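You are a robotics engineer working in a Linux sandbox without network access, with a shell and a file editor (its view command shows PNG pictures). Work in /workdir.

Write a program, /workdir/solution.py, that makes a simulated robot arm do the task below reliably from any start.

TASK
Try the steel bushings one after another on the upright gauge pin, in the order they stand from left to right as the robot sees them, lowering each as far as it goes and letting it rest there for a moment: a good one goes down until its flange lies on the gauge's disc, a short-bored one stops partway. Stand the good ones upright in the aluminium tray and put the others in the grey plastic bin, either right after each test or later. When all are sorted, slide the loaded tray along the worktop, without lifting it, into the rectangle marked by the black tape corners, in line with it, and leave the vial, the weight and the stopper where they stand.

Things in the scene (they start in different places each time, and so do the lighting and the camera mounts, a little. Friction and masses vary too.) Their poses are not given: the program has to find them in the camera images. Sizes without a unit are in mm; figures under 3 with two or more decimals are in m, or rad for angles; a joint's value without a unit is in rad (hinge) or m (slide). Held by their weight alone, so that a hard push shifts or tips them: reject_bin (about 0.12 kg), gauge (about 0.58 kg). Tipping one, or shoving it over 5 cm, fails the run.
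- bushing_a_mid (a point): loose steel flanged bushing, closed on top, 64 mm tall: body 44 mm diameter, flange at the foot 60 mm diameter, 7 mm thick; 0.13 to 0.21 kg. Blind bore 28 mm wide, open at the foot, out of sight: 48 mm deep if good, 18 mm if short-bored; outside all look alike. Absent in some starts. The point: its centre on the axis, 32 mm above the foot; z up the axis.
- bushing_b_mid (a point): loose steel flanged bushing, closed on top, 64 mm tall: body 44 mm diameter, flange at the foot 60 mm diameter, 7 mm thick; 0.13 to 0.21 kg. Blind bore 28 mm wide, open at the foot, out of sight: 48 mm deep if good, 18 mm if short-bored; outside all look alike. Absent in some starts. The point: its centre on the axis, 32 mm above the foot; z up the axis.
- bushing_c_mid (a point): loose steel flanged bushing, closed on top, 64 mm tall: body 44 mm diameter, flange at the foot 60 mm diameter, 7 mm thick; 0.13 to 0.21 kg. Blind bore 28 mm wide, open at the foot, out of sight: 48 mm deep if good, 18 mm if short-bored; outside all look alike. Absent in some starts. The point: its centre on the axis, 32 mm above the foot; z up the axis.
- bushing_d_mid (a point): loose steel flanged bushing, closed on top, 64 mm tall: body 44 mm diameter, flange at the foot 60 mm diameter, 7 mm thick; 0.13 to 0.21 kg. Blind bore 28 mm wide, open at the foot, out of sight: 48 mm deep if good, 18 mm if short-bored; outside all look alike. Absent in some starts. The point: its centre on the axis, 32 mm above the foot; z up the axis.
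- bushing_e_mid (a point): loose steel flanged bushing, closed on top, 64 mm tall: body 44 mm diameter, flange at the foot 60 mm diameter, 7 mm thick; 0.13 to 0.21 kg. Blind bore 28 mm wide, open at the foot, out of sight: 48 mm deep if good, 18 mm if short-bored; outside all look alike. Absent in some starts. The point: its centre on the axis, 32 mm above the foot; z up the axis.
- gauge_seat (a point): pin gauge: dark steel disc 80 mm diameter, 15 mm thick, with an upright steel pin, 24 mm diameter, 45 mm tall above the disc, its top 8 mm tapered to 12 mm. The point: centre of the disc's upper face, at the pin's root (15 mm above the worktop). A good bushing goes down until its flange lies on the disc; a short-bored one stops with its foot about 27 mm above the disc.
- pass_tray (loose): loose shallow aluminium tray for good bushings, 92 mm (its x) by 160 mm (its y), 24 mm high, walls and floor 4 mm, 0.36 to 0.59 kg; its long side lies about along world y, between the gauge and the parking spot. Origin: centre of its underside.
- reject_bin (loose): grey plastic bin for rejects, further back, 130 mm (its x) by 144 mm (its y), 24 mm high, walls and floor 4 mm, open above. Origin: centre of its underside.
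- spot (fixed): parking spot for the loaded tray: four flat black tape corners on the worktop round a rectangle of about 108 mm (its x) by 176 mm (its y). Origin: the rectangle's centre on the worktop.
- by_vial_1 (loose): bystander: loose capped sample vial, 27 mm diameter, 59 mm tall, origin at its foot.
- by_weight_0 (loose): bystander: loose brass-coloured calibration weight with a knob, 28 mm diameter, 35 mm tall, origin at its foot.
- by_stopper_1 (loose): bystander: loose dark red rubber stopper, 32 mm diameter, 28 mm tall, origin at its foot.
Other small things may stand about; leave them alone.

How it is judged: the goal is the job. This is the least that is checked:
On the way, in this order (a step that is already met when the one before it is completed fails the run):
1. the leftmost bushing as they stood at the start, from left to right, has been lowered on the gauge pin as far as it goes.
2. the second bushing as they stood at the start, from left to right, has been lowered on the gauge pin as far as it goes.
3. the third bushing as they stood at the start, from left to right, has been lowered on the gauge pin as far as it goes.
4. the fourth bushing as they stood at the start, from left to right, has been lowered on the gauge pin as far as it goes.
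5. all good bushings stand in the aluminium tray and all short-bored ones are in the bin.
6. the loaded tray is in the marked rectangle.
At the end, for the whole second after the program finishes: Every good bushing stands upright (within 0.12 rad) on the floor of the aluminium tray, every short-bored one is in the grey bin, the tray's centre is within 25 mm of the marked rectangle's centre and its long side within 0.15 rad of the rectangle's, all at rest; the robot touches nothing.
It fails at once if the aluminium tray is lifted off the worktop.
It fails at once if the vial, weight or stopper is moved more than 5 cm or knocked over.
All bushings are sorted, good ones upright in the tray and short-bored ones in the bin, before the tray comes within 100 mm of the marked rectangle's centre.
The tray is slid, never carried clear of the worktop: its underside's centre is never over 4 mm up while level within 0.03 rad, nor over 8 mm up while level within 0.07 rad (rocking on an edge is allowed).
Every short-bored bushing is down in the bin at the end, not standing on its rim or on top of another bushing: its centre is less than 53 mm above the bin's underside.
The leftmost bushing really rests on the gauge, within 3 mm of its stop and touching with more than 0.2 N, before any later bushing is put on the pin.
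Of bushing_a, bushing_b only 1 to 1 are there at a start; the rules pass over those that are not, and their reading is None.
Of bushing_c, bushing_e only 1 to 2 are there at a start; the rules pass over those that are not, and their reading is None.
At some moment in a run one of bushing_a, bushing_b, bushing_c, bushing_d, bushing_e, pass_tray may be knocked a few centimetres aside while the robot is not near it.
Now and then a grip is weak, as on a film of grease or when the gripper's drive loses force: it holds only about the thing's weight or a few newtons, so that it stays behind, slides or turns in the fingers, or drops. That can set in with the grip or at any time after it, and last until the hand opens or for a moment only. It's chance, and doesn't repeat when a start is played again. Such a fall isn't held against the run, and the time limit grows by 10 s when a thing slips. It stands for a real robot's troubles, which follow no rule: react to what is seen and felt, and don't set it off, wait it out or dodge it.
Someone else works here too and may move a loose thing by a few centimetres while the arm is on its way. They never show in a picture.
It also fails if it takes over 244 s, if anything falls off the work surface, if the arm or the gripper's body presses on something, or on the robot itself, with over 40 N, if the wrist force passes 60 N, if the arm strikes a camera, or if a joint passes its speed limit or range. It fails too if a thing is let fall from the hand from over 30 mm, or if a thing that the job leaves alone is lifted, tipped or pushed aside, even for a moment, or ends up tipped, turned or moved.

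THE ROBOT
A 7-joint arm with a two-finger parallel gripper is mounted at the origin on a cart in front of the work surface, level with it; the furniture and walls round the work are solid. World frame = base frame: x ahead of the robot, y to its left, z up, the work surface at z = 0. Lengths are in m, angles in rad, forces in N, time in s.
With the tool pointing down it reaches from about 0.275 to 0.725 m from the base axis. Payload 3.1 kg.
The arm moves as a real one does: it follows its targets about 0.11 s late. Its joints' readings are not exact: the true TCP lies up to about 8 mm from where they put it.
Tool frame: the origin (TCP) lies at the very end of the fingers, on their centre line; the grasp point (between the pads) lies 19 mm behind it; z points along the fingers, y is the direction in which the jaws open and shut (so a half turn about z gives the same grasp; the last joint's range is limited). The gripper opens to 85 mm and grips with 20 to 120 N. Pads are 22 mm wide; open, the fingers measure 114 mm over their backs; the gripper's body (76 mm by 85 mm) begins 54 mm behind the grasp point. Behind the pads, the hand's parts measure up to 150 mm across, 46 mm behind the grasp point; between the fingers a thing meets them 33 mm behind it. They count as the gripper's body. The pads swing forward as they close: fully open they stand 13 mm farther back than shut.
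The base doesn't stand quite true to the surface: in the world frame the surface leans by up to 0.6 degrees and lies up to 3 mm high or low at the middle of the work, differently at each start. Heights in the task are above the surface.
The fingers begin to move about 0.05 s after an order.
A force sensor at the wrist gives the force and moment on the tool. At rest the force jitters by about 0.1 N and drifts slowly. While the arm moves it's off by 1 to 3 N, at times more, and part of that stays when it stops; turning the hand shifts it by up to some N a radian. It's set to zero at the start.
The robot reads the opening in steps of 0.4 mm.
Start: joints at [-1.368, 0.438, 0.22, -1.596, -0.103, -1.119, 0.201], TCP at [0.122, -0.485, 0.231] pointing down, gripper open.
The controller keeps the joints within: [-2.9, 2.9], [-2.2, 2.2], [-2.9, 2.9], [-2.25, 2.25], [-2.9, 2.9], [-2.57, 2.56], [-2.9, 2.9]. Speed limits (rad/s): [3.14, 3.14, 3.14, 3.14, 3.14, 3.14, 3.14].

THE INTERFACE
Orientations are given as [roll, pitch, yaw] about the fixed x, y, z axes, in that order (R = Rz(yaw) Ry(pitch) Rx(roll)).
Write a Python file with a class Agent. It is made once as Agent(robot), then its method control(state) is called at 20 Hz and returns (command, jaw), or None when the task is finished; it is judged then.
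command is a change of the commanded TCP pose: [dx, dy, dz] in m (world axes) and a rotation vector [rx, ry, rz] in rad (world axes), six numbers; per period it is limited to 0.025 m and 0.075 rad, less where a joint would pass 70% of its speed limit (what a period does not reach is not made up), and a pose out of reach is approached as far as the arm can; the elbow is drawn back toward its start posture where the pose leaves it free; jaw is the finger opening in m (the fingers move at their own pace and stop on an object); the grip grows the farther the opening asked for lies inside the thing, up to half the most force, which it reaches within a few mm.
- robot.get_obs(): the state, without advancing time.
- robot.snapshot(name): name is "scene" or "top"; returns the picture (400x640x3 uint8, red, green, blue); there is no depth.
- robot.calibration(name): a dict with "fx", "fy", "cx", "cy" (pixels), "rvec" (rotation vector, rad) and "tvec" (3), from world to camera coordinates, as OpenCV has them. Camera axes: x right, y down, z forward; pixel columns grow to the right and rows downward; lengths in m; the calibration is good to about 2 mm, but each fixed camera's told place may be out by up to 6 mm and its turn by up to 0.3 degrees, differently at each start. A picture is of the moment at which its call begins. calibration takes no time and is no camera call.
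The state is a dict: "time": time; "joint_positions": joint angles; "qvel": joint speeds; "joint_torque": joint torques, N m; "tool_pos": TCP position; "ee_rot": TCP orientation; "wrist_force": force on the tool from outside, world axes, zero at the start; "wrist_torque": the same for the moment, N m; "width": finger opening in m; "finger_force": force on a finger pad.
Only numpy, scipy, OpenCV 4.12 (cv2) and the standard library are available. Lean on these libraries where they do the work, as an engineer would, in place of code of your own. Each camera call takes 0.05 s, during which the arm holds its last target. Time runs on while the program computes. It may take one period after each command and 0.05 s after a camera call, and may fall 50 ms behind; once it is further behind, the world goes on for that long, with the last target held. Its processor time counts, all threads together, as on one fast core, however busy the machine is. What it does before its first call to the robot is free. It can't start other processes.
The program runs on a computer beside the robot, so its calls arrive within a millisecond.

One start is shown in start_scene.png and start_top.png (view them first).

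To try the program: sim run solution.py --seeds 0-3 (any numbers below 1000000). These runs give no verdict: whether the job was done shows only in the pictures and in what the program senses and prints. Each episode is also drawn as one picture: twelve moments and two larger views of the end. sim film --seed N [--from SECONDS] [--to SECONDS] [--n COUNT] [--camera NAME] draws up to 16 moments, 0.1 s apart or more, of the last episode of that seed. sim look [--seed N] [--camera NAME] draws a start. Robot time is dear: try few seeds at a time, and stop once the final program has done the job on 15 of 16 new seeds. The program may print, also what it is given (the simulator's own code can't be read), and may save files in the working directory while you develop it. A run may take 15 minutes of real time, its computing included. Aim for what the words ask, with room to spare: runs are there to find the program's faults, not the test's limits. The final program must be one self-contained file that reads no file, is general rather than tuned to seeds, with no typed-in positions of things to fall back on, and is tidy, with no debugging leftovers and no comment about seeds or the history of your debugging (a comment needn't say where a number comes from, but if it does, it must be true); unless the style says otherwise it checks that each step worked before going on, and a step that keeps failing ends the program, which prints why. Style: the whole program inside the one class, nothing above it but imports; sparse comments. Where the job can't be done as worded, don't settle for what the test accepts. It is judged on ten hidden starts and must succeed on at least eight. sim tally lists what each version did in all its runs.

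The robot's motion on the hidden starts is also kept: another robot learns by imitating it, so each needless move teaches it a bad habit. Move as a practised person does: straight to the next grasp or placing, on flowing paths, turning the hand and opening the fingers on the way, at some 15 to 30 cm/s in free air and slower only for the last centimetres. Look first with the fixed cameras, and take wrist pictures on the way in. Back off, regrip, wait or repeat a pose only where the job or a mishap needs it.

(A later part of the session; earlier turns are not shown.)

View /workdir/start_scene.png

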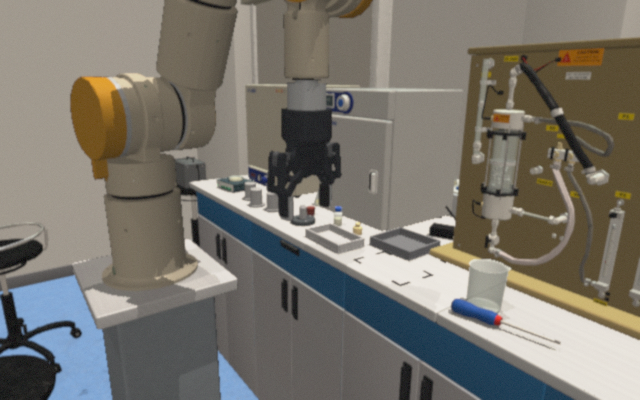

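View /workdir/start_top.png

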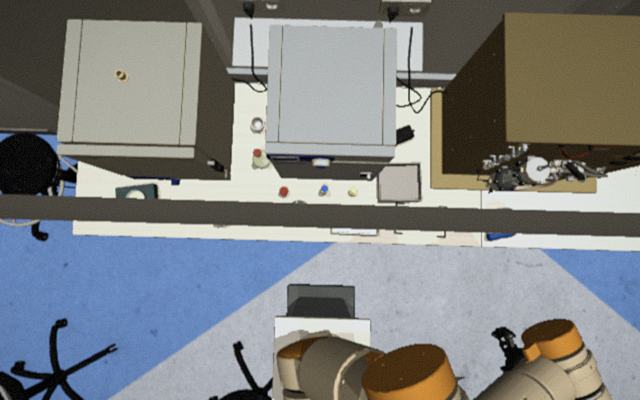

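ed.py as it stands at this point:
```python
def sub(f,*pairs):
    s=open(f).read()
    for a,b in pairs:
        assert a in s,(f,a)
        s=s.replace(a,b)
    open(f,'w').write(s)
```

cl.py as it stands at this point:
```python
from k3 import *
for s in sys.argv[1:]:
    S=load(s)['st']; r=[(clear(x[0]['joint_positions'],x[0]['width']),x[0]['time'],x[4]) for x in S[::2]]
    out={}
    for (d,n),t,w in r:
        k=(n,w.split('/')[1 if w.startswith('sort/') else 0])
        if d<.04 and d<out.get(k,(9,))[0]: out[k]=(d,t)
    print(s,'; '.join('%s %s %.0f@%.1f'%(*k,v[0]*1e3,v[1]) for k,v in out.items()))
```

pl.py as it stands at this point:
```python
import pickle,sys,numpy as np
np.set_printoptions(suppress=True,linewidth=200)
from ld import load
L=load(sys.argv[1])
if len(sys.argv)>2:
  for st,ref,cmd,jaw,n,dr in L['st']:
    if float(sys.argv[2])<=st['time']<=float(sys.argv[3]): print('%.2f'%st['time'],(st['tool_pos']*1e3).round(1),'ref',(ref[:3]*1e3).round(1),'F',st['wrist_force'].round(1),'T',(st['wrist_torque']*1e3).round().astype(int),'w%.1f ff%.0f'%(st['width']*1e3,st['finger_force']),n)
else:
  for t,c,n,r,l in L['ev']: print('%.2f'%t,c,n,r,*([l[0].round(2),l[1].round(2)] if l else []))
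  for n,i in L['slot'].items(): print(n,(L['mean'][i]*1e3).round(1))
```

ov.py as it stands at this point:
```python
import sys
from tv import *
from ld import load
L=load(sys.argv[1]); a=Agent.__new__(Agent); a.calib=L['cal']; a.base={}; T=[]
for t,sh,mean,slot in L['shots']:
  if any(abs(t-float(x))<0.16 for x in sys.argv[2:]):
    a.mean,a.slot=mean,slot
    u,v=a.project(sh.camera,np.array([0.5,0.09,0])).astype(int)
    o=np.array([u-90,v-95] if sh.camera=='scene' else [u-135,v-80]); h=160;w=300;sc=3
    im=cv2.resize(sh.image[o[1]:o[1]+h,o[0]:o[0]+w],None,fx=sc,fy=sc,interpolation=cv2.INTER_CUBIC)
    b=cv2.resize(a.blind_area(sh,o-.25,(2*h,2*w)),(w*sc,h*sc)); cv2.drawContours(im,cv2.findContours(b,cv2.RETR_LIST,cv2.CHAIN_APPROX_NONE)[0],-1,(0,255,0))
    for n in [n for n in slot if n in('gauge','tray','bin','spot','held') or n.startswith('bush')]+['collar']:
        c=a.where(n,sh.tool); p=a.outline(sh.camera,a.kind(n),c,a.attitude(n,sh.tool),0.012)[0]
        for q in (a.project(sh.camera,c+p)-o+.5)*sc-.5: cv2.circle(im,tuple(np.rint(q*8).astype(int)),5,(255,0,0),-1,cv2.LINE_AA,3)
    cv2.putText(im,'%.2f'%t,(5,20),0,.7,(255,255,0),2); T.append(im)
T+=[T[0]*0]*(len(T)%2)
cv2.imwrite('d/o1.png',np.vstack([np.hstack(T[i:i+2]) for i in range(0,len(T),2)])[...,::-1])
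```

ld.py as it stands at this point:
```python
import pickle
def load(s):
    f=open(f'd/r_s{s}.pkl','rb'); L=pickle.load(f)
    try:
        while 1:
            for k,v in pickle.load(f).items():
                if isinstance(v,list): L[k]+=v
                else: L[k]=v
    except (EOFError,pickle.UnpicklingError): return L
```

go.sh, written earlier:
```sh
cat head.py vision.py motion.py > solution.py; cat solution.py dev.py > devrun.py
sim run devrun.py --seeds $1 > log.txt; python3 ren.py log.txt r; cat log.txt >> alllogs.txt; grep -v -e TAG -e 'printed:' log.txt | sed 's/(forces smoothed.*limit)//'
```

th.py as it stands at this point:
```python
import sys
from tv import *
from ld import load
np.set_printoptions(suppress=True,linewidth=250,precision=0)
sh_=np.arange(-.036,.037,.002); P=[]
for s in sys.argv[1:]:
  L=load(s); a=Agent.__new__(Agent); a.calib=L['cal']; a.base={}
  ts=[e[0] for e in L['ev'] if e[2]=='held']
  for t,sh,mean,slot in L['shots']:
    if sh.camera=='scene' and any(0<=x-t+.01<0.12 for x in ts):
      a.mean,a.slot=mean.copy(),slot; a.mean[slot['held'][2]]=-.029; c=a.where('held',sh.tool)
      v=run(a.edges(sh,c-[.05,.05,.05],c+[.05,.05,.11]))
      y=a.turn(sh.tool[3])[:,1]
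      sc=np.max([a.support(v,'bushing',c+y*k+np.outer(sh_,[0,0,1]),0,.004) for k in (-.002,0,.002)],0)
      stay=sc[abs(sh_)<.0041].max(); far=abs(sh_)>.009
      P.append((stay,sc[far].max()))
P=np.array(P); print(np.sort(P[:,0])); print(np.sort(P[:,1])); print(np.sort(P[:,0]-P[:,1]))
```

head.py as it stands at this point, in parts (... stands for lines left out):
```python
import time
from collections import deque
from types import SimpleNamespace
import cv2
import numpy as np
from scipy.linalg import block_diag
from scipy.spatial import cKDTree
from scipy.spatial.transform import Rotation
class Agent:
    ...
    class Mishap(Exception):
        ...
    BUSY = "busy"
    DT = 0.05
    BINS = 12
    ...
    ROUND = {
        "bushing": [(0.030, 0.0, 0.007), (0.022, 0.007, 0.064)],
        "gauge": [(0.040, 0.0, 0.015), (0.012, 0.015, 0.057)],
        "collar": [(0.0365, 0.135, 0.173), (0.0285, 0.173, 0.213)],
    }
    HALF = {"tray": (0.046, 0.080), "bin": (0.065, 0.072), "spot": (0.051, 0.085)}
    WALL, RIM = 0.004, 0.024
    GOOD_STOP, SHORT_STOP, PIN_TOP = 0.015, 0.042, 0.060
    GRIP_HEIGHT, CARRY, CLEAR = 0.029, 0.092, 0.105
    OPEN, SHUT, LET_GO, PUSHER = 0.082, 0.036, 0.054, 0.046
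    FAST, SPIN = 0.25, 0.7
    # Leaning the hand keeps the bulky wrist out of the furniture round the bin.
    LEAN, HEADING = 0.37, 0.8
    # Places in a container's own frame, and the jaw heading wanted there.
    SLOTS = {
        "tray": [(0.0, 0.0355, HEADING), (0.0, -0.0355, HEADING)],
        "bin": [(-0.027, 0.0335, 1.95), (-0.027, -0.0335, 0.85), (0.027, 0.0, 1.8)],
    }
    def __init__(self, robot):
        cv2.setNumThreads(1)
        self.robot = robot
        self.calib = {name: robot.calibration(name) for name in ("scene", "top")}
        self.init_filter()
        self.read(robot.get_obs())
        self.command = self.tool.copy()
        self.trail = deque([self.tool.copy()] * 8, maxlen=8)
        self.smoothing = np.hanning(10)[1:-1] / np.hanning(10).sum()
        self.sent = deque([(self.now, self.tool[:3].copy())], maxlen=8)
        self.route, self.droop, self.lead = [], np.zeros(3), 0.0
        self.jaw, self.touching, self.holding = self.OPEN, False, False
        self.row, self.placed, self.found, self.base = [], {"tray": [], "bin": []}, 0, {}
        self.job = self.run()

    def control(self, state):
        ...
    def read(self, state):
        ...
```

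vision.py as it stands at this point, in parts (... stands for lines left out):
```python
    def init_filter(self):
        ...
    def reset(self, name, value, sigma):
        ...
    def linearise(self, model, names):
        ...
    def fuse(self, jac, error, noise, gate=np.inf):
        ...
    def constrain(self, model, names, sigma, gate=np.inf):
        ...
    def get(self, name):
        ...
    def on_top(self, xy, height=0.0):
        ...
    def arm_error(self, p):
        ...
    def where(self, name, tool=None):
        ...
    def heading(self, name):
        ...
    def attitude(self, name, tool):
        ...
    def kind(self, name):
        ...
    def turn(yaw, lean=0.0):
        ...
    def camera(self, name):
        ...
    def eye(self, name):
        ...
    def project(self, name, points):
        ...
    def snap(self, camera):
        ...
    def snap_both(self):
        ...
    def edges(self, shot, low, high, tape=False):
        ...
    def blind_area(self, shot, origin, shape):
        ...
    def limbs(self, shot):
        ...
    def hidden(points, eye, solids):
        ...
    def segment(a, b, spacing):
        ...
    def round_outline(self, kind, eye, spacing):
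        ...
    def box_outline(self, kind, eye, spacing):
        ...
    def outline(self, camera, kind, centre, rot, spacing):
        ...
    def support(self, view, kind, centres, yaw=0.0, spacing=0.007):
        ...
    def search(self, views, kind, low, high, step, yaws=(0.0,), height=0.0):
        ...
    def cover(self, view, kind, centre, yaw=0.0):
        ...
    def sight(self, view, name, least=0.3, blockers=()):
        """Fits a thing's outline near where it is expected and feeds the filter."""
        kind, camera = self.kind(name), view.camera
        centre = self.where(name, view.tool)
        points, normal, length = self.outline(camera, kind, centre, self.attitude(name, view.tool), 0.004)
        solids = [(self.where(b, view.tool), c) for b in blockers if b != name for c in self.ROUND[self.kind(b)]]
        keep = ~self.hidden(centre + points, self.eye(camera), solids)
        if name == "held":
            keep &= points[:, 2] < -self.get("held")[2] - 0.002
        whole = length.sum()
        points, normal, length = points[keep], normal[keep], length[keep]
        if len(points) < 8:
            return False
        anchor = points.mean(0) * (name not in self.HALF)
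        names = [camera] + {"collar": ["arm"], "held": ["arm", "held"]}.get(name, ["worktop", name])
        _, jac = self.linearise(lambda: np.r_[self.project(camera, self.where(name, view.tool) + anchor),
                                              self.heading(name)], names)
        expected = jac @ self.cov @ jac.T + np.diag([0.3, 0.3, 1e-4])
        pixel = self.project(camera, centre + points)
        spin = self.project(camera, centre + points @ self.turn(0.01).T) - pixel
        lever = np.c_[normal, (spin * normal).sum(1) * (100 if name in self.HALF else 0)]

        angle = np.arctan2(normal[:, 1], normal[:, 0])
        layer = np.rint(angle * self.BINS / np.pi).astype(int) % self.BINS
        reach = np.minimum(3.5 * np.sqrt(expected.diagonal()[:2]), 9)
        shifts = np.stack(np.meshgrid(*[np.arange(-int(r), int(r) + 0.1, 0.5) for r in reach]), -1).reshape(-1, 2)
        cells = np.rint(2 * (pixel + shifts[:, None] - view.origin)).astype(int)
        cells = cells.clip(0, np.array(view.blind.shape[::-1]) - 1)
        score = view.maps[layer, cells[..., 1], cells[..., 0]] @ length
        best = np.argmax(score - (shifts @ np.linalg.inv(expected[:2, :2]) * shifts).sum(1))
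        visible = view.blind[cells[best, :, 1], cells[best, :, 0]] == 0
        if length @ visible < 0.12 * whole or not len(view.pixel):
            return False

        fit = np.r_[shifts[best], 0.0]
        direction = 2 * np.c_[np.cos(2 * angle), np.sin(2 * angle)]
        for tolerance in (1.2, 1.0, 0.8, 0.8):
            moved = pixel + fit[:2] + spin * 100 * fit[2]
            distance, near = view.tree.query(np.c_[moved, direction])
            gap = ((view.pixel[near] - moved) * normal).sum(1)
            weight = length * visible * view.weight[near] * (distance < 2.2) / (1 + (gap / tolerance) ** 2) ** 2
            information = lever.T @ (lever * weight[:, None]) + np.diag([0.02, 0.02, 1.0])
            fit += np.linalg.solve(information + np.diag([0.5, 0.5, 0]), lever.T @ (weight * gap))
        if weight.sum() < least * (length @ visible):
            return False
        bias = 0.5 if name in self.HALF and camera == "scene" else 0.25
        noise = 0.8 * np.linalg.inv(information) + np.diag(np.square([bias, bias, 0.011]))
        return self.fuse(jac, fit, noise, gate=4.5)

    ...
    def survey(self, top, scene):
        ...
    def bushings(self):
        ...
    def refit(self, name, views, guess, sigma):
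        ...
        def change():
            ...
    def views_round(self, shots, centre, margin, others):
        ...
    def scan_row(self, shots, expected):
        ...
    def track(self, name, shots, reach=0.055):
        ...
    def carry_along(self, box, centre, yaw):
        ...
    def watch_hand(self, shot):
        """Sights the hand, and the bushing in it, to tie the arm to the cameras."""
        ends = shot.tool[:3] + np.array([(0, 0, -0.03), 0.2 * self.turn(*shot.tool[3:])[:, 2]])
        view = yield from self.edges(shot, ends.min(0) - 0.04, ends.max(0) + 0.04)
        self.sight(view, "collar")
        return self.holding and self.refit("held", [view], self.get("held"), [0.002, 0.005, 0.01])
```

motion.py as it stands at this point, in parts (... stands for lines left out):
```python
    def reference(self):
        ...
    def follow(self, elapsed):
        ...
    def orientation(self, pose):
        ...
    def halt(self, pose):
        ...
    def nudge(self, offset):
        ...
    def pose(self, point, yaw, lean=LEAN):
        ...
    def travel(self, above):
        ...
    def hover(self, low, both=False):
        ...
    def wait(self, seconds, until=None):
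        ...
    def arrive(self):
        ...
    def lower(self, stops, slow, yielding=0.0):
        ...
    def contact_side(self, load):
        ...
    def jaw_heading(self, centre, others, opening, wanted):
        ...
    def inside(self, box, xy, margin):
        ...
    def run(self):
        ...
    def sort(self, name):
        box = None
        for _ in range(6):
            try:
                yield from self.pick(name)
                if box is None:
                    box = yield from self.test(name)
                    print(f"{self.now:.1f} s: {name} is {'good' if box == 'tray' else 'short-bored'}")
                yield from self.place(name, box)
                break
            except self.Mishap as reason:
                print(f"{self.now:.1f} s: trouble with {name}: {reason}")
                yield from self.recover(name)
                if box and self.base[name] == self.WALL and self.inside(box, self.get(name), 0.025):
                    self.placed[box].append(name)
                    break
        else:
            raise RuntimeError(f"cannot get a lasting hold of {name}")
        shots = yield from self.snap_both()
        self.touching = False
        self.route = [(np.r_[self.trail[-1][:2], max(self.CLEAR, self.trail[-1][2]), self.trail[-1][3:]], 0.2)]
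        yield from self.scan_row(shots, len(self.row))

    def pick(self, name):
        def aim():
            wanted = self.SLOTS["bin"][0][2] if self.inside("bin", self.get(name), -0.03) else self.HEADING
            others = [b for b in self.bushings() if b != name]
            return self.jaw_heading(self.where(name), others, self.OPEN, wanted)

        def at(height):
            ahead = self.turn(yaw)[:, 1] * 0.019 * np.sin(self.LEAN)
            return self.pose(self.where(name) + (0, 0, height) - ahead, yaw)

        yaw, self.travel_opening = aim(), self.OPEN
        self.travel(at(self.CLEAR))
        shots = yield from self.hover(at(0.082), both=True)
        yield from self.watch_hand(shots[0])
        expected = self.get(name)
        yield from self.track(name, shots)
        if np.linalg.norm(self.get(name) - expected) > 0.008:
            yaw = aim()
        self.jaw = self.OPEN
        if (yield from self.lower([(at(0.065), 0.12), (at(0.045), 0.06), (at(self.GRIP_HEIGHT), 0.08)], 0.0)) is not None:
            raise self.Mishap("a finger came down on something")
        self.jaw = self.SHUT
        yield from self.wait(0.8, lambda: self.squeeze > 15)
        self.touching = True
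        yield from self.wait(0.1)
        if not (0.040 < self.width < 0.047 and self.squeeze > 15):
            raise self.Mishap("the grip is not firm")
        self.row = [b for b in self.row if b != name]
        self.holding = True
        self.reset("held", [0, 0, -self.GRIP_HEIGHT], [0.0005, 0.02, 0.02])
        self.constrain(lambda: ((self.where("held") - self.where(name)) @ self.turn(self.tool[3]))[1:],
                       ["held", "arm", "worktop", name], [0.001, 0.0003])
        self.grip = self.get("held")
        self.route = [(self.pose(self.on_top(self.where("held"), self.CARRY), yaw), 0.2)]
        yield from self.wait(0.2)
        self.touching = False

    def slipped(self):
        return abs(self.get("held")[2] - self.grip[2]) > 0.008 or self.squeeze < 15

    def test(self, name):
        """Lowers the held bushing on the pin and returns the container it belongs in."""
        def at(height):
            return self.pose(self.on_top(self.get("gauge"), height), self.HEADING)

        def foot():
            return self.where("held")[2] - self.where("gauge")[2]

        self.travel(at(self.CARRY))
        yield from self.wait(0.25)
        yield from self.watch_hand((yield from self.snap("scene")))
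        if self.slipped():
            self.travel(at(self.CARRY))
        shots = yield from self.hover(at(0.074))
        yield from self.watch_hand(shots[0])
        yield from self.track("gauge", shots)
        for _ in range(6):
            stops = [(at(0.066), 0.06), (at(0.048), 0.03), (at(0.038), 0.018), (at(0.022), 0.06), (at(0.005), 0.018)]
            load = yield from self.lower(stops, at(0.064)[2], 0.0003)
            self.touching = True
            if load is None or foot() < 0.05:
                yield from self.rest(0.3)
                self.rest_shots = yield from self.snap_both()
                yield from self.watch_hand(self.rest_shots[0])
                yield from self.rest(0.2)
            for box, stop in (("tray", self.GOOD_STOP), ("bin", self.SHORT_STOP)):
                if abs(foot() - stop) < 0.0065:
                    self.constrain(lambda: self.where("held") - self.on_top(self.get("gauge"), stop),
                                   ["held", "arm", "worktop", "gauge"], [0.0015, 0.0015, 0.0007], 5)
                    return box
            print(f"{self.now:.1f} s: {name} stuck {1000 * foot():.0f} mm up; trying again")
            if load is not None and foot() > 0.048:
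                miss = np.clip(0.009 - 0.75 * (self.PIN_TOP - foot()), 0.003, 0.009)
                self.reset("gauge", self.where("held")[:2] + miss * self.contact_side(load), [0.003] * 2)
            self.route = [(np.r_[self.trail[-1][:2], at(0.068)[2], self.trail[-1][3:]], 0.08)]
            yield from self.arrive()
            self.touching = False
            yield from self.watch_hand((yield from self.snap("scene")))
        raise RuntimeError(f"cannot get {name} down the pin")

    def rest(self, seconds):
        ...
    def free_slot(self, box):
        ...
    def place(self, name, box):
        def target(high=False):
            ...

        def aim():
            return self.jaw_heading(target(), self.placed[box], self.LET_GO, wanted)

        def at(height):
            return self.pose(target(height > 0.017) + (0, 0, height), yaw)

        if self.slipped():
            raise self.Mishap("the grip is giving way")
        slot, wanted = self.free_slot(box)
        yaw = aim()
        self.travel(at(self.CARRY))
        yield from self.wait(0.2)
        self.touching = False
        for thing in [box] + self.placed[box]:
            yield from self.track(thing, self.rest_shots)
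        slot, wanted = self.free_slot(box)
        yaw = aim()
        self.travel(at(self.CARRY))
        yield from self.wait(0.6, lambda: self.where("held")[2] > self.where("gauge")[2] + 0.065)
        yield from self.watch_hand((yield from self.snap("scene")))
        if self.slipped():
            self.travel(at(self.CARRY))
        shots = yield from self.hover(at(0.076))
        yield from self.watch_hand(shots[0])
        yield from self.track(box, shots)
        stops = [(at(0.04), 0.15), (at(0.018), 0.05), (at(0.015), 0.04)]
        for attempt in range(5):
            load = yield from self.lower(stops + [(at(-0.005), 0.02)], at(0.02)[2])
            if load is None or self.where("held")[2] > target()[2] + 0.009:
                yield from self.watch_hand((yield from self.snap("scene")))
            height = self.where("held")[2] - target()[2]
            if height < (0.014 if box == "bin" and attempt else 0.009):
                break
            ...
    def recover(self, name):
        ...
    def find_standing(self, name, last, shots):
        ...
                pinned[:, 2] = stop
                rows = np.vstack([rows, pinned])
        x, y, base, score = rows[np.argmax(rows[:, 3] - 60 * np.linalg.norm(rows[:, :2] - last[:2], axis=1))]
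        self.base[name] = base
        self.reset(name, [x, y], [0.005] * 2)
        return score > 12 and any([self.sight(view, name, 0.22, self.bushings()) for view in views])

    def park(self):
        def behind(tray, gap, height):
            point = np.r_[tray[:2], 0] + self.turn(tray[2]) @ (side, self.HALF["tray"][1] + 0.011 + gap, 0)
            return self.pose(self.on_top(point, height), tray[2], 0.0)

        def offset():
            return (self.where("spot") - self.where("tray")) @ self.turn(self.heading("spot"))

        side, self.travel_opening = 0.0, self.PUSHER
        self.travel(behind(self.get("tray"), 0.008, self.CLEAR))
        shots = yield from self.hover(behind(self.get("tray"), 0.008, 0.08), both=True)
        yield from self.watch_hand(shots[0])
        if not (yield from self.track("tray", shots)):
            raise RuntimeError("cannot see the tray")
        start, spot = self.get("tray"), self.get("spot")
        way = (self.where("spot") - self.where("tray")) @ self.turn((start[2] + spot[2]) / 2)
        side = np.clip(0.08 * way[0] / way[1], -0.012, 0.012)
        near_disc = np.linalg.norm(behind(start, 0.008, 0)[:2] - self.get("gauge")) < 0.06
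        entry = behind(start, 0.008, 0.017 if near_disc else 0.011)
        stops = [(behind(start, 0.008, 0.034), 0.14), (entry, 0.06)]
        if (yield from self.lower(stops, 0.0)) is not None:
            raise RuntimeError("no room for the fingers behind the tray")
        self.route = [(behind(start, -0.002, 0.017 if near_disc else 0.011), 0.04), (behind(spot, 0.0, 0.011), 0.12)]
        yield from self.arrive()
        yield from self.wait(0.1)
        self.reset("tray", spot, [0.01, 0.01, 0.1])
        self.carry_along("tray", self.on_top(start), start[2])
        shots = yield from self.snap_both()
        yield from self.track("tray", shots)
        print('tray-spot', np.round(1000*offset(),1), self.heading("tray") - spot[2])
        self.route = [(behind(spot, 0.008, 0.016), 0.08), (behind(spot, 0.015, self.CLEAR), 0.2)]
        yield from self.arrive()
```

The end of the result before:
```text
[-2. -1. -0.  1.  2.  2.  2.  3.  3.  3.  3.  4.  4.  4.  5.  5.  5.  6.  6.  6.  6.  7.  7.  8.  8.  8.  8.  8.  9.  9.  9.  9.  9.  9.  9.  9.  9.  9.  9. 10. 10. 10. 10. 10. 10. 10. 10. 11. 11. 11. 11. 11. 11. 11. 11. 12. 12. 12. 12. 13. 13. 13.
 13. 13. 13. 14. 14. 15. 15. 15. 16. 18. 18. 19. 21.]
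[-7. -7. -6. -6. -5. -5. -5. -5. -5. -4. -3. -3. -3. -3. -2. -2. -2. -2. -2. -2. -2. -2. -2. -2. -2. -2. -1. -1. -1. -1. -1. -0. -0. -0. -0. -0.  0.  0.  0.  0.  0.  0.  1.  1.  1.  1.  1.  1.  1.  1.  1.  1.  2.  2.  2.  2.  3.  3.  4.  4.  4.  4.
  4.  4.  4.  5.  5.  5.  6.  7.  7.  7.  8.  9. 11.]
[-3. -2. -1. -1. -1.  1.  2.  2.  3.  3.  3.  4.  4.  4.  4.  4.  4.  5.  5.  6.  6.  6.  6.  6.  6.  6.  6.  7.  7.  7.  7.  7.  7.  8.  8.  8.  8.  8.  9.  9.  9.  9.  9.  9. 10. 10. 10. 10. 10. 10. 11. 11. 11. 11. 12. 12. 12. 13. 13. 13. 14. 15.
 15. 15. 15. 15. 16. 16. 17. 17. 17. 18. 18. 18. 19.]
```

```bash
cd /workdir; for g in 1.6 2.4; do sed "s/      v=run(a.edges(sh,/      sh.image=sh.image*$g; v=run(a.edges(sh,/" th.py > th2.py; python3 th2.py 0 20 43 2 | tail -2; done
```

```text
[-3. -2. -2.  0.  1.  1.  2.  2.  3.  4.  4.  4.  4.  4.  4.  5.  5.  5.  5.  5.  6.  6.  6.  6.  6.  7.  7.  7.  7.  7.  7.  7.  8.  8.  8.  8.  9.  9.  9.  9.  9.  9. 10. 10. 10. 10. 11. 11. 11. 11. 11. 11. 11. 12. 12. 12. 13. 13. 13. 13. 14. 14.
 14. 15. 15. 16. 16. 16. 17. 17. 18. 18. 18. 19. 20.]
[-3. -3. -2.  0.  1.  2.  3.  3.  3.  3.  3.  3.  4.  5.  5.  5.  5.  5.  6.  6.  6.  6.  6.  6.  6.  7.  7.  7.  7.  7.  7.  7.  8.  8.  8.  8.  8.  9.  9.  9.  9.  9.  9. 10. 10. 11. 11. 11. 11. 11. 11. 11. 11. 12. 12. 12. 13. 13. 13. 13. 13. 14.
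 14. 15. 15. 15. 15. 16. 16. 17. 18. 18. 18. 19. 19.]
```

```bash
cd /workdir; python3 - <<'E'
from ed import sub
sub('head.py',("0.054, 0.046","0.054, 0.040"),("self.jaw, self.touching, self.holding = self.OPEN, False, False","self.jaw, self.travel_opening = self.OPEN, self.OPEN\n        self.touching, self.holding, self.slipped = False, False, False"))
sub('vision.py',('''        return self.holding and self.refit("held", [view], self.get("held"), [0.002, 0.005, 0.01])
''','''        if not self.holding:
            return
        slides = np.arange(-0.036, 0.019, 0.002)
        feet = self.where("held", shot.tool) + np.outer(slides, [0, 0, 1])
        across = 0.002 * self.turn(shot.tool[3])[:, 1]
        score = np.max([self.support(view, "bushing", feet + k * across, spacing=0.004) for k in (-1, 0, 1)], 0)
        slide = slides[score.argmax()]
        if abs(slide) > 0.007 and score.max() > score[np.abs(slides) < 0.005].max() + 4.5:
            print(f"{self.now:.1f} s: the bushing has slid {1000 * slide:.0f} mm in the fingers")
            self.reset("held", self.get("held") + (0, 0, slide), [0.0005, 0.003, 0.003])
            self.slipped = True
        self.sight(view, "held", 0.22, self.bushings())
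'''),("ends = shot.tool[:3] + np.array([(0, 0, -0.03),","ends = shot.tool[:3] + np.array([(0, 0, -0.045),"),
('''            keep &= points[:, 2] < -self.get("held")[2] - 0.002
''','''            in_hand = (centre + points - self.where("collar", view.tool)) @ self.turn(*view.tool[3:])
            keep &= (in_hand[:, 2] < -0.002) | (in_hand[:, 1] < -0.016)
'''))
sub('motion.py',('''    def slipped(self):
        return abs(self.get("held")[2] - self.grip[2]) > 0.008 or self.squeeze < 15

''',''),("        self.grip = self.get(\"held\")\n",""),("        self.holding = True\n","        self.holding, self.slipped = True, False\n"),
('''        if self.slipped():
            raise''','''        if self.slipped or self.squeeze < 15:
            raise'''),("self.slipped()","self.slipped"),
("(at(0.038), 0.018), (at(0.022), 0.06)","(at(0.037), 0.02), (at(0.021), 0.04)"),
("(at(0.045), 0.06), (at(self.GRIP","(at(0.046), 0.055), (at(self.GRIP"),
('''            if load is None or foot() < 0.05:
                yield from self.rest(0.3)
                self.rest_shots = yield from self.snap_both()
                yield from self.watch_hand(self.rest_shots[0])
                yield from self.rest(0.2)
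            for box, stop in (("tray", self.GOOD_STOP), ("bin", self.SHORT_STOP)):
                if abs(foot() - stop) < 0.0065:
                    self.constrain(lambda: self.where("held") - self.on_top(self.get("gauge"), stop),
                                   ["held", "arm", "worktop", "gauge"], [0.0015, 0.0015, 0.0007], 5)
                    return box
''','''            yield from self.rest(0.2)
            self.rest_shots = yield from self.snap_both()
            yield from self.watch_hand(self.rest_shots[0])
            for box, stop in (("tray", self.GOOD_STOP), ("bin", self.SHORT_STOP)):
                if -0.011 < foot() - stop < 0.0085:
                    if abs(foot() - stop) > 0.004:
                        self.reset("held", self.get("held"), [0.0005, 0.003, 0.01])
                    self.constrain(lambda: self.where("held") - self.on_top(self.get("gauge"), stop),
                                   ["held", "arm", "worktop", "gauge"], [0.0015, 0.0015, 0.0007])
                    yield from self.rest(0.3)
                    return box
'''),("if load is not None and foot() > 0.048:","if load is not None and foot() > 0.05:"),
('''            self.touching = False
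            yield from self.watch_hand((yield from self.snap("scene")))
        raise''','''            self.touching = False
        raise'''),
('''            if height < (0.014 if box == "bin" and attempt else 0.009):
''','''            # Up to a flange's thickness too high is only trouble next to another bushing.
            crowded = any(np.linalg.norm(self.where(b) - target()) < 0.067 for b in self.placed[box])
            if height < (0.0085 if crowded and attempt < 2 else 0.015):
'''))
m=open('motion.py').read()
m=m[:m.index('    def park(self)')]+'''    def park(self):
        """Pushes the tray's rear wall with both fingertips, which keeps it square to the hand."""
        def behind(tray, gap, height):
            point = np.r_[tray[:2], 0] + self.turn(tray[2]) @ (-0.003, self.HALF["tray"][1] + 0.011 + gap, 0)
            return self.pose(self.on_top(point, height), tray[2], 0.0)

        self.travel_opening = self.PUSHER
        self.travel(behind(self.get("tray"), 0.008, self.CLEAR))
        shots = yield from self.hover(behind(self.get("tray"), 0.008, 0.08), both=True)
        yield from self.watch_hand(shots[0])
        yield from self.track("tray", shots)
        start, spot = self.get("tray"), self.get("spot")
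        over_disc = np.linalg.norm(behind(start, 0.008, 0)[:2] - self.get("gauge")) < 0.06
        height = 0.017 if over_disc else 0.011
        stops = [(behind(start, 0.008, 0.034), 0.14), (behind(start, 0.008, height), 0.055)]
        if (yield from self.lower(stops, 0.0)) is not None:
            raise RuntimeError("no room for the fingers behind the tray")
        self.route = [(behind(start, -0.002, height), 0.04)]
        corner = self.where("bin") + self.turn(self.heading("bin")) @ (np.r_[self.HALF["bin"], 0] * (-1, 1, 0))
        share = np.clip((corner[1] + self.HALF["tray"][1] - start[1]) / (spot[1] - start[1]), 0.25, 1)
        abreast = start + share * (spot - start)
        if abreast[0] > max(corner[0] - self.HALF["tray"][0] - 0.006, spot[0]):
            abreast[0] = max(corner[0] - self.HALF["tray"][0] - 0.006, spot[0])
            self.route.append((behind(abreast, 0.0, 0.011), 0.08))
        goal = spot
        for _ in range(3):
            self.route.append((behind(goal, 0.0, 0.011), 0.13))
            while self.route or np.linalg.norm(self.reference() - self.trail[-1]) > 0.0005:
                if np.linalg.norm(self.force) > 25:
                    raise RuntimeError("the tray is blocked")
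                yield
            yield from self.wait(0.1)
            before = self.where("tray"), self.heading("tray")
            self.reset("tray", spot, [0.01, 0.01, 0.1])
            self.carry_along("tray", *before)
            seen = yield from self.track("tray", [(yield from self.snap("scene"))])
            miss = (self.where("tray") - self.where("spot")) @ self.turn(spot[2])
            if not seen or miss[1] < 0.01:
                break
            goal = goal - self.turn(spot[2]) @ (0, miss[1], 0)
        self.route = [(behind(goal, 0.008, 0.016), 0.08), (behind(goal, 0.015, self.CLEAR), 0.2)]
        yield from self.arrive()
        off, askew = np.linalg.norm(miss), abs(self.heading("tray") - spot[2])
        if not seen or off > 0.02 or askew > 0.12:
            raise RuntimeError("the tray is not seen in line within the tape corners")
        print(f"{self.now:.1f} s: tray parked, {1000 * off:.0f} mm and {askew:.2f} rad off")
'''
open('motion.py','w').write(m)
E
bash go.sh 1,3,4,5; python3 cl.py 1 3 4 5
```

```text
seed 1: ran (47.01 s, 0.06 s of it while the program computed)
  peaks : {'wrist_N': 24.97, 'joint_speed': 0.59}
    11.6 s: bushing 1 is good
    23.0 s: bushing 2 is short-bored
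    36.6 s: bushing 3 is good
    41.6 s: tray has moved by 6 mm
    45.7 s: tray parked, 0 mm and 0.00 rad off
seed 3: ran (51.7 s)
  peaks : {'wrist_N': 23.77, 'joint_speed': 0.58}; upsets: ['bushing_a was moved 25 mm at 3.6 s', 'pass_tray knocked at 29.9 s']
    6.2 s: trouble with bushing 1: the grip is not firm
    16.2 s: bushing 1 is good
    16.4 s: tray has moved by 5 mm
    27.3 s: bushing 2 is short-bored
    40.9 s: bushing 3 is good
    41.1 s: tray has moved by 29 mm
    45.8 s: tray has moved by 7 mm
    50.4 s: tray parked, 0 mm and 0.00 rad off
seed 4: ran (49.21 s, 0.06 s of it while the program computed)
  peaks : {'wrist_N': 20.6, 'joint_speed': 0.57}
    6.6 s: trouble with bushing 1: it slipped out of the fingers
    14.8 s: bushing 1 is good
    26.1 s: bushing 2 is good
    26.3 s: tray has moved by 9 mm
    26.4 s: bushing 1 has moved by 14 mm
    36.2 s: bushing 3 is short-bored
    47.9 s: tray parked, 0 mm and 0.00 rad off
seed 5: ran (59.55 s, 0.05 s of it while the program computed)
  peaks : {'wrist_N': 22.33, 'joint_speed': 0.57}; upsets: ['pass_tray knocked at 50.3 s']
    10.6 s: bushing 1 is short-bored
    23.9 s: bushing 2 is short-bored
    24.1 s: bin has moved by 7 mm
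    37.0 s: bushing 3 is good
    46.6 s: bushing 4 is short-bored
    46.9 s: bushing 1 has moved by 5 mm
    53.6 s: tray has moved by 18 mm
    58.2 s: tray parked, 0 mm and 0.00 rad off
seed 1 drawn, picture: /workdir/pics/film_38_1.png
seed 3 drawn, picture: /workdir/pics/film_38_3.png
seed 4 drawn, picture: /workdir/pics/film_38_4.png
seed 5 drawn, picture: /workdir/pics/film_38_5.png
4 run
1 Wknob park 35@44.1
3 
4 Hinc park 40@41.2
5 Hboard place 21@49.2; Winc place 24@50.6; Winc snap_both 23@50.8; Winc park 19@51.5; Wknob park 37@56.2
```

```bash
cd /workdir; python3 pl.py 3 | sed -n 9,34p; python3 pl.py 3 5.6 6.3; python3 pl.py 4 | sed -n 9,34p;  python3 pl.py 4 5.6 6.8; python3 ov.py 3 4.6 7.3; cp d/o1.png d/o2.png; python3 ov.py 4 4.6 7.7 25.7; python3 -c "
import cv2,numpy as np
cv2.imwrite('d/o.png',np.vstack([cv2.imread('d/o2.png'),cv2.imread('d/o1.png')]))
from ld import load
for k in (3,4): print([round(s[0],2) for s in load(k)['shots']])"
```

View /workdir/d/o.png

```text
2.10 scene collar True [-0.91  0.21  0.  ] [2.76 2.61 0.89]
2.30 scene bushing 3 True [-0.26 -0.06  0.  ] [2.5  0.81 0.89]
2.30 top bushing 3 True [-0.42 -0.11  0.  ] [1.46 0.95 0.89]
2.30 scene bushing 2 True [-0.07 -0.25  0.  ] [2.37 0.71 0.89]
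2.30 top bushing 2 True [0.85 0.61 0.  ] [1.49 0.9  0.89]
2.35 scene bushing 1 True [ 0.28 -0.18  0.  ] [2.28 0.65 0.89]
2.35 top bushing 1 True [ 0.63 -0.02  0.  ] [1.45 0.83 0.89]
4.60 scene collar True [-1.74  0.36  0.  ] [1.39 1.29 0.89]
8.60 scene bushing 1 True [-0.49 -0.12  0.  ] [1.5  0.5  0.89]
8.60 top bushing 1 True [ 0.37 -0.08  0.  ] [1.2  0.71 0.89]
9.25 scene collar True [-0.15  0.24  0.  ] [0.43 0.46 0.89]
9.25 scene bushing 1 True [-0.01 -0.21  0.  ] [2.24 0.62 0.89]
9.25 top bushing 1 True [ 0.54 -0.3   0.  ] [1.41 0.77 0.89]
11.25 scene collar True [-0.06 -0.07  0.  ] [0.37 0.39 0.89]
11.25 scene held True [-0.12  1.2   0.  ] [0.61 0.45 0.89]
12.95 scene collar True [ 0.01 -0.05  0.  ] [0.67 0.42 0.89]
12.95 scene held True [ 0.04 -0.66  0.  ] [0.6  0.48 0.89]
12.95 scene gauge True [-0.18 -0.15  0.  ] [2.62 0.82 0.89]
15.90 scene collar True [ 0.19 -0.21  0.  ] [0.38 0.36 0.89]
15.90 scene held True [-0.06  0.05  0.  ] [0.44 0.49 0.89]
16.45 scene tray True [0.41 0.11 0.02] [2.92 1.11 0.06]
16.45 top tray True [-1.42  0.77 -0.01] [1.06 0.85 0.02]
16.85 scene collar True [ 0.22 -0.11  0.  ] [0.35 0.33 0.89]
16.85 scene held True [-0.03 -0.77  0.  ] [0.4  0.37 0.89]
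17.45 scene collar True [ 0.12 -0.19  0.  ] [0.35 0.32 0.89]
17.45 scene held True [-0.03 -0.23  0.  ] [0.4  0.41 0.89]
5.60 [470.2 426.6  33.4] ref [470.2 427.2  29.3] F [-0.2 -0.  -0.4] T [252 258   7] w82.0 ff0 sort/pick/lower
5.65 [469.9 426.4  31.2] ref [470.2 427.2  29.1] F [-0.  -0.  -0.2] T [252 259   2] w82.0 ff0 sort/pick/wait
5.70 [469.8 426.5  29.9] ref [470.2 427.2  29.1] F [-0.5  0.2 -0.4] T [245 267  11] w82.0 ff0 sort/pick/wait
5.75 [469.9 426.7  29.8] ref [470.2 427.2  29.1] F [-0.   0.1 -0.1] T [239 258  -4] w76.4 ff0 sort/pick/wait
5.80 [470.2 427.1  30.1] ref [470.2 427.2  29.1] F [-0.2 -0.1 -0.3] T [238 249  10] w69.7 ff0 sort/pick/wait
5.85 [470.5 427.5  30.6] ref [470.2 427.2  29.1] F [-0.1  0.1 -0.2] T [241 238  10] w62.3 ff0 sort/pick/wait
5.90 [470.8 427.7  30.9] ref [470.2 427.2  29.1] F [-0.   1.2  1.1] T [393 -27  68] w55.3 ff1 sort/pick/wait
5.95 [470.8 427.7  30.9] ref [470.2 427.2  29.1] F [0.1 0.3 0.7] T [291 134  31] w47.5 ff0 sort/pick/wait
6.00 [470.7 427.5  30.5] ref [470.2 427.2  29.1] F [-0.3  0.3  0.3] T [294 148  17] w39.8 ff0 sort/pick/wait
6.05 [470.6 427.4  30.6] ref [470.2 427.2  29.1] F [-1.7 -0.3  6.2] T [ -9 239 -61] w36.6 ff18 sort/pick/wait
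6.10 [470.6 427.4  30.5] ref [470.2 427.2  29.1] F [-2.1  0.3  9.2] T [-20 182 -49] w36.6 ff18 sort/pick/wait
6.15 [470.6 427.4  30.5] ref [470.2 427.2  29.1] F [-2.1  0.2  7.9] T [-25 211 -59] w36.6 ff18 sort/recover/wait
6.20 [470.6 427.4  30.5] ref [470.2 427.2  29.1] F [-2.1  0.2  9.3] T [-50 189 -66] w36.6 ff19 sort/recover/wait
6.25 [470.3 427.3  29.9] ref [470.2 427.2  29.1] F [-0.8  0.3  0.3] T [249 260  -1] w42.2 ff0 sort/recover/wait
6.30 [469.8 426.9  29.1] ref [470.2 427.2  29.1] F [-0.6 -0.2 -0.3] T [238 271   1] w49.6 ff0 sort/recover/wait
2.16 scene collar True [-2.14  2.    0.  ] [2.81 2.66 0.89]
2.36 scene bushing 3 True [-0.15 -0.07  0.  ] [2.59 0.89 0.89]
2.36 top bushing 3 True [-0.27 -2.04  0.  ] [1.35 0.86 0.89]
2.36 scene bushing 2 True [0.26 0.07 0.  ] [2.48 0.8  0.89]
2.36 top bushing 2 True [1.11 0.55 0.  ] [1.39 0.82 0.89]
2.41 scene bushing 1 True [0.12 0.23 0.  ] [2.27 0.69 0.89]
2.41 top bushing 1 True [ 1.46 -0.19  0.  ] [1.58 0.86 0.89]
4.61 scene collar True [-2.3   1.27  0.  ] [1.41 1.31 0.89]
4.61 scene bushing 1 True [-0.06 -0.09  0.  ] [2.24 0.66 0.89]
4.61 top bushing 1 False
7.46 scene bushing 1 True [-0.48 -0.15  0.  ] [1.48 0.53 0.89]
7.46 top bushing 1 True [ 0.86 -0.76  0.  ] [1.34 0.73 0.89]
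7.86 scene collar True [-0.22  0.23  0.  ] [0.42 0.45 0.89]
7.86 scene bushing 1 True [-0.21 -0.24  0.  ] [2.22 0.65 0.89]
7.86 top bushing 1 True [ 0.51 -0.83  0.  ] [1.52 0.79 0.89]
9.86 scene collar True [-0.04  0.1   0.  ] [0.37 0.39 0.89]
9.86 scene held True [-0.49  0.06  0.  ] [0.59 0.49 0.89]
11.51 scene collar True [-0.29  0.19  0.  ] [0.67 0.42 0.89]
11.51 scene held True [-0.06 -0.25  0.  ] [0.58 0.49 0.89]
11.51 scene gauge True [-0.31 -0.22  0.  ] [2.63 0.87 0.89]
14.46 scene collar True [-0.04 -0.16  0.  ] [0.38 0.35 0.89]
14.46 scene held True [ 0.   -0.35  0.  ] [0.45 0.44 0.89]
15.01 scene tray True [-0.17  0.25 -0.02] [2.92 1.15 0.06]
15.01 top tray True [0.15 1.31 0.03] [1.06 0.81 0.02]
15.41 scene collar True [0.13 0.03 0.  ] [0.34 0.33 0.89]
15.41 scene held True [ 0.16 -0.44  0.  ] [0.39 0.37 0.89]
5.61 [506.8 433.6  37.3] ref [506.9 434.   32.7] F [ 0.4  0.  -0.1] T [261 251  -1] w82.0 ff0 sort/pick/lower
5.66 [506.6 433.5  35.1] ref [506.9 434.   32.6] F [-0.1  0.5 -0.4] T [246 263  -3] w82.0 ff0 sort/pick/wait
5.71 [506.6 433.5  34. ] ref [506.9 434.   32.6] F [ 0.1 -0.1  0.1] T [250 256   3] w82.0 ff0 sort/pick/wait
5.76 [506.8 433.7  33.8] ref [506.9 434.   32.6] F [0.1 0.  0.2] T [244 256  -7] w76.4 ff0 sort/pick/wait
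5.81 [507.1 434.1  34.2] ref [506.9 434.   32.6] F [ 0.2 -0.   0.4] T [245 242  -7] w69.7 ff0 sort/pick/wait
5.86 [507.4 434.3  34.6] ref [506.9 434.   32.6] F [-0.2 -0.2  0.2] T [248 241  -1] w62.3 ff0 sort/pick/wait
5.91 [507.6 434.4  34.7] ref [506.9 434.   32.6] F [-0.  -0.1  0.3] T [253 249  13] w55.3 ff0 sort/pick/wait
5.96 [507.5 434.4  34.5] ref [506.9 434.   32.6] F [-0.1  0.   0.3] T [235 231   3] w47.5 ff0 sort/pick/wait
6.01 [507.8 434.5  34.7] ref [506.9 434.   32.6] F [ 0.4  0.4 -0.4] T [384 274  47] w42.6 ff61 sort/pick/wait
6.06 [507.9 434.4  34.7] ref [506.9 434.   32.6] F [-1.  1. 11.] T [-176   33  -28] w42.6 ff62 sort/pick/wait
6.11 [508.  434.4  34.7] ref [507.  434.   32.9] F [-1.4  0.9  8.8] T [-76 154 -22] w42.6 ff62 sort/pick/wait
6.16 [507.9 434.4  34.7] ref [507. 434.  34.] F [-0.6  0.6  8.7] T [-147   10   -4] w42.6 ff62 sort/pick/wait
6.21 [507.6 434.4  34.2] ref [507.  434.   36.9] F [0.1 0.8 2.8] T [180  79  16] w42.6 ff58 sort/pick/wait
6.26 [507.1 434.1  33.8] ref [507.1 434.   41.9] F [ 0.3  0.2 -0.5] T [326 231  10] w42.9 ff34 sort/pick/wait
6.31 [506.5 434.   33.9] ref [507.1 434.   49. ] F [ 0.3 -0.7 -0.7] T [241 210  -5] w43.6 ff8 sort/test/wait
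6.36 [505.9 434.4  34.1] ref [507.2 434.1  57.9] F [ 0.3  0.4 -1.1] T [363 162  43] w43.6 ff6 sort/test/wait
6.41 [504.5 433.4  36. ] ref [507.3 434.1  67.6] F [ 0.8  0.1 -3. ] T [376 278  11] w43.6 ff5 sort/test/wait
6.46 [504.  432.4  42.6] ref [507.3 434.1  77.6] F [-1.2 -1.  -3.3] T [310 328 -15] w43.6 ff5 sort/test/wait
6.51 [505.2 432.4  53.1] ref [507.4 434.1  87.6] F [-0.4  0.5 -2.2] T [239 328 -24] w43.6 ff2 sort/test/wait
6.56 [507.  432.9  65.3] ref [507.4 434.   97.5] F [ 0.7  0.6 -0.2] T [266 254  -2] w43.3 ff2 sort/test/snap/snap
6.61 [508.7 433.1  77.9] ref [507.4 433.4 106.7] F [ 0.3  0.4 -0. ] T [269 217  28] w37.0 ff0 sort/recover/wait
6.66 [509.4 432.5  89.9] ref [507.4 432.4 114.7] F [-0.5 -1.1  0.1] T [226 248  -8] w35.9 ff0 sort/recover/wait
6.71 [510.  432.8 101.7] ref [507.4 431.  120.8] F [-0.2 -0.3  1.3] T [194 203  -6] w41.9 ff0 sort/recover/wait
6.76 [510.2 433.6 110.8] ref [507.3 429.6 124.7] F [-0.   1.3  1. ] T [257 175  14] w49.3 ff0 sort/recover/wait
[0.1, 1.35, 4.5, 4.6, 7.35, 7.45, 8.45, 8.55, 9.15, 9.25, 11.25, 12.95, 15.8, 15.9, 16.85, 17.45, 19.35, 19.45, 21.65, 21.75, 23.75, 25.0, 26.9, 27.0, 27.8, 29.6, 31.65, 31.75, 34.6, 34.7, 36.7, 37.65, 40.45, 40.55, 41.5, 42.25, 44.15, 44.25, 45.6, 45.7, 49.5]
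[0.1, 1.35, 4.51, 4.61, 7.31, 7.41, 7.76, 7.86, 9.86, 11.51, 14.36, 14.46, 15.41, 15.96, 17.81, 17.91, 19.76, 19.86, 21.86, 22.86, 25.66, 25.76, 26.71, 27.51, 29.36, 29.46, 31.26, 31.36, 33.36, 34.01, 35.81, 35.91, 36.71, 38.51, 40.56, 40.66, 43.36, 43.46, 47.01]
```

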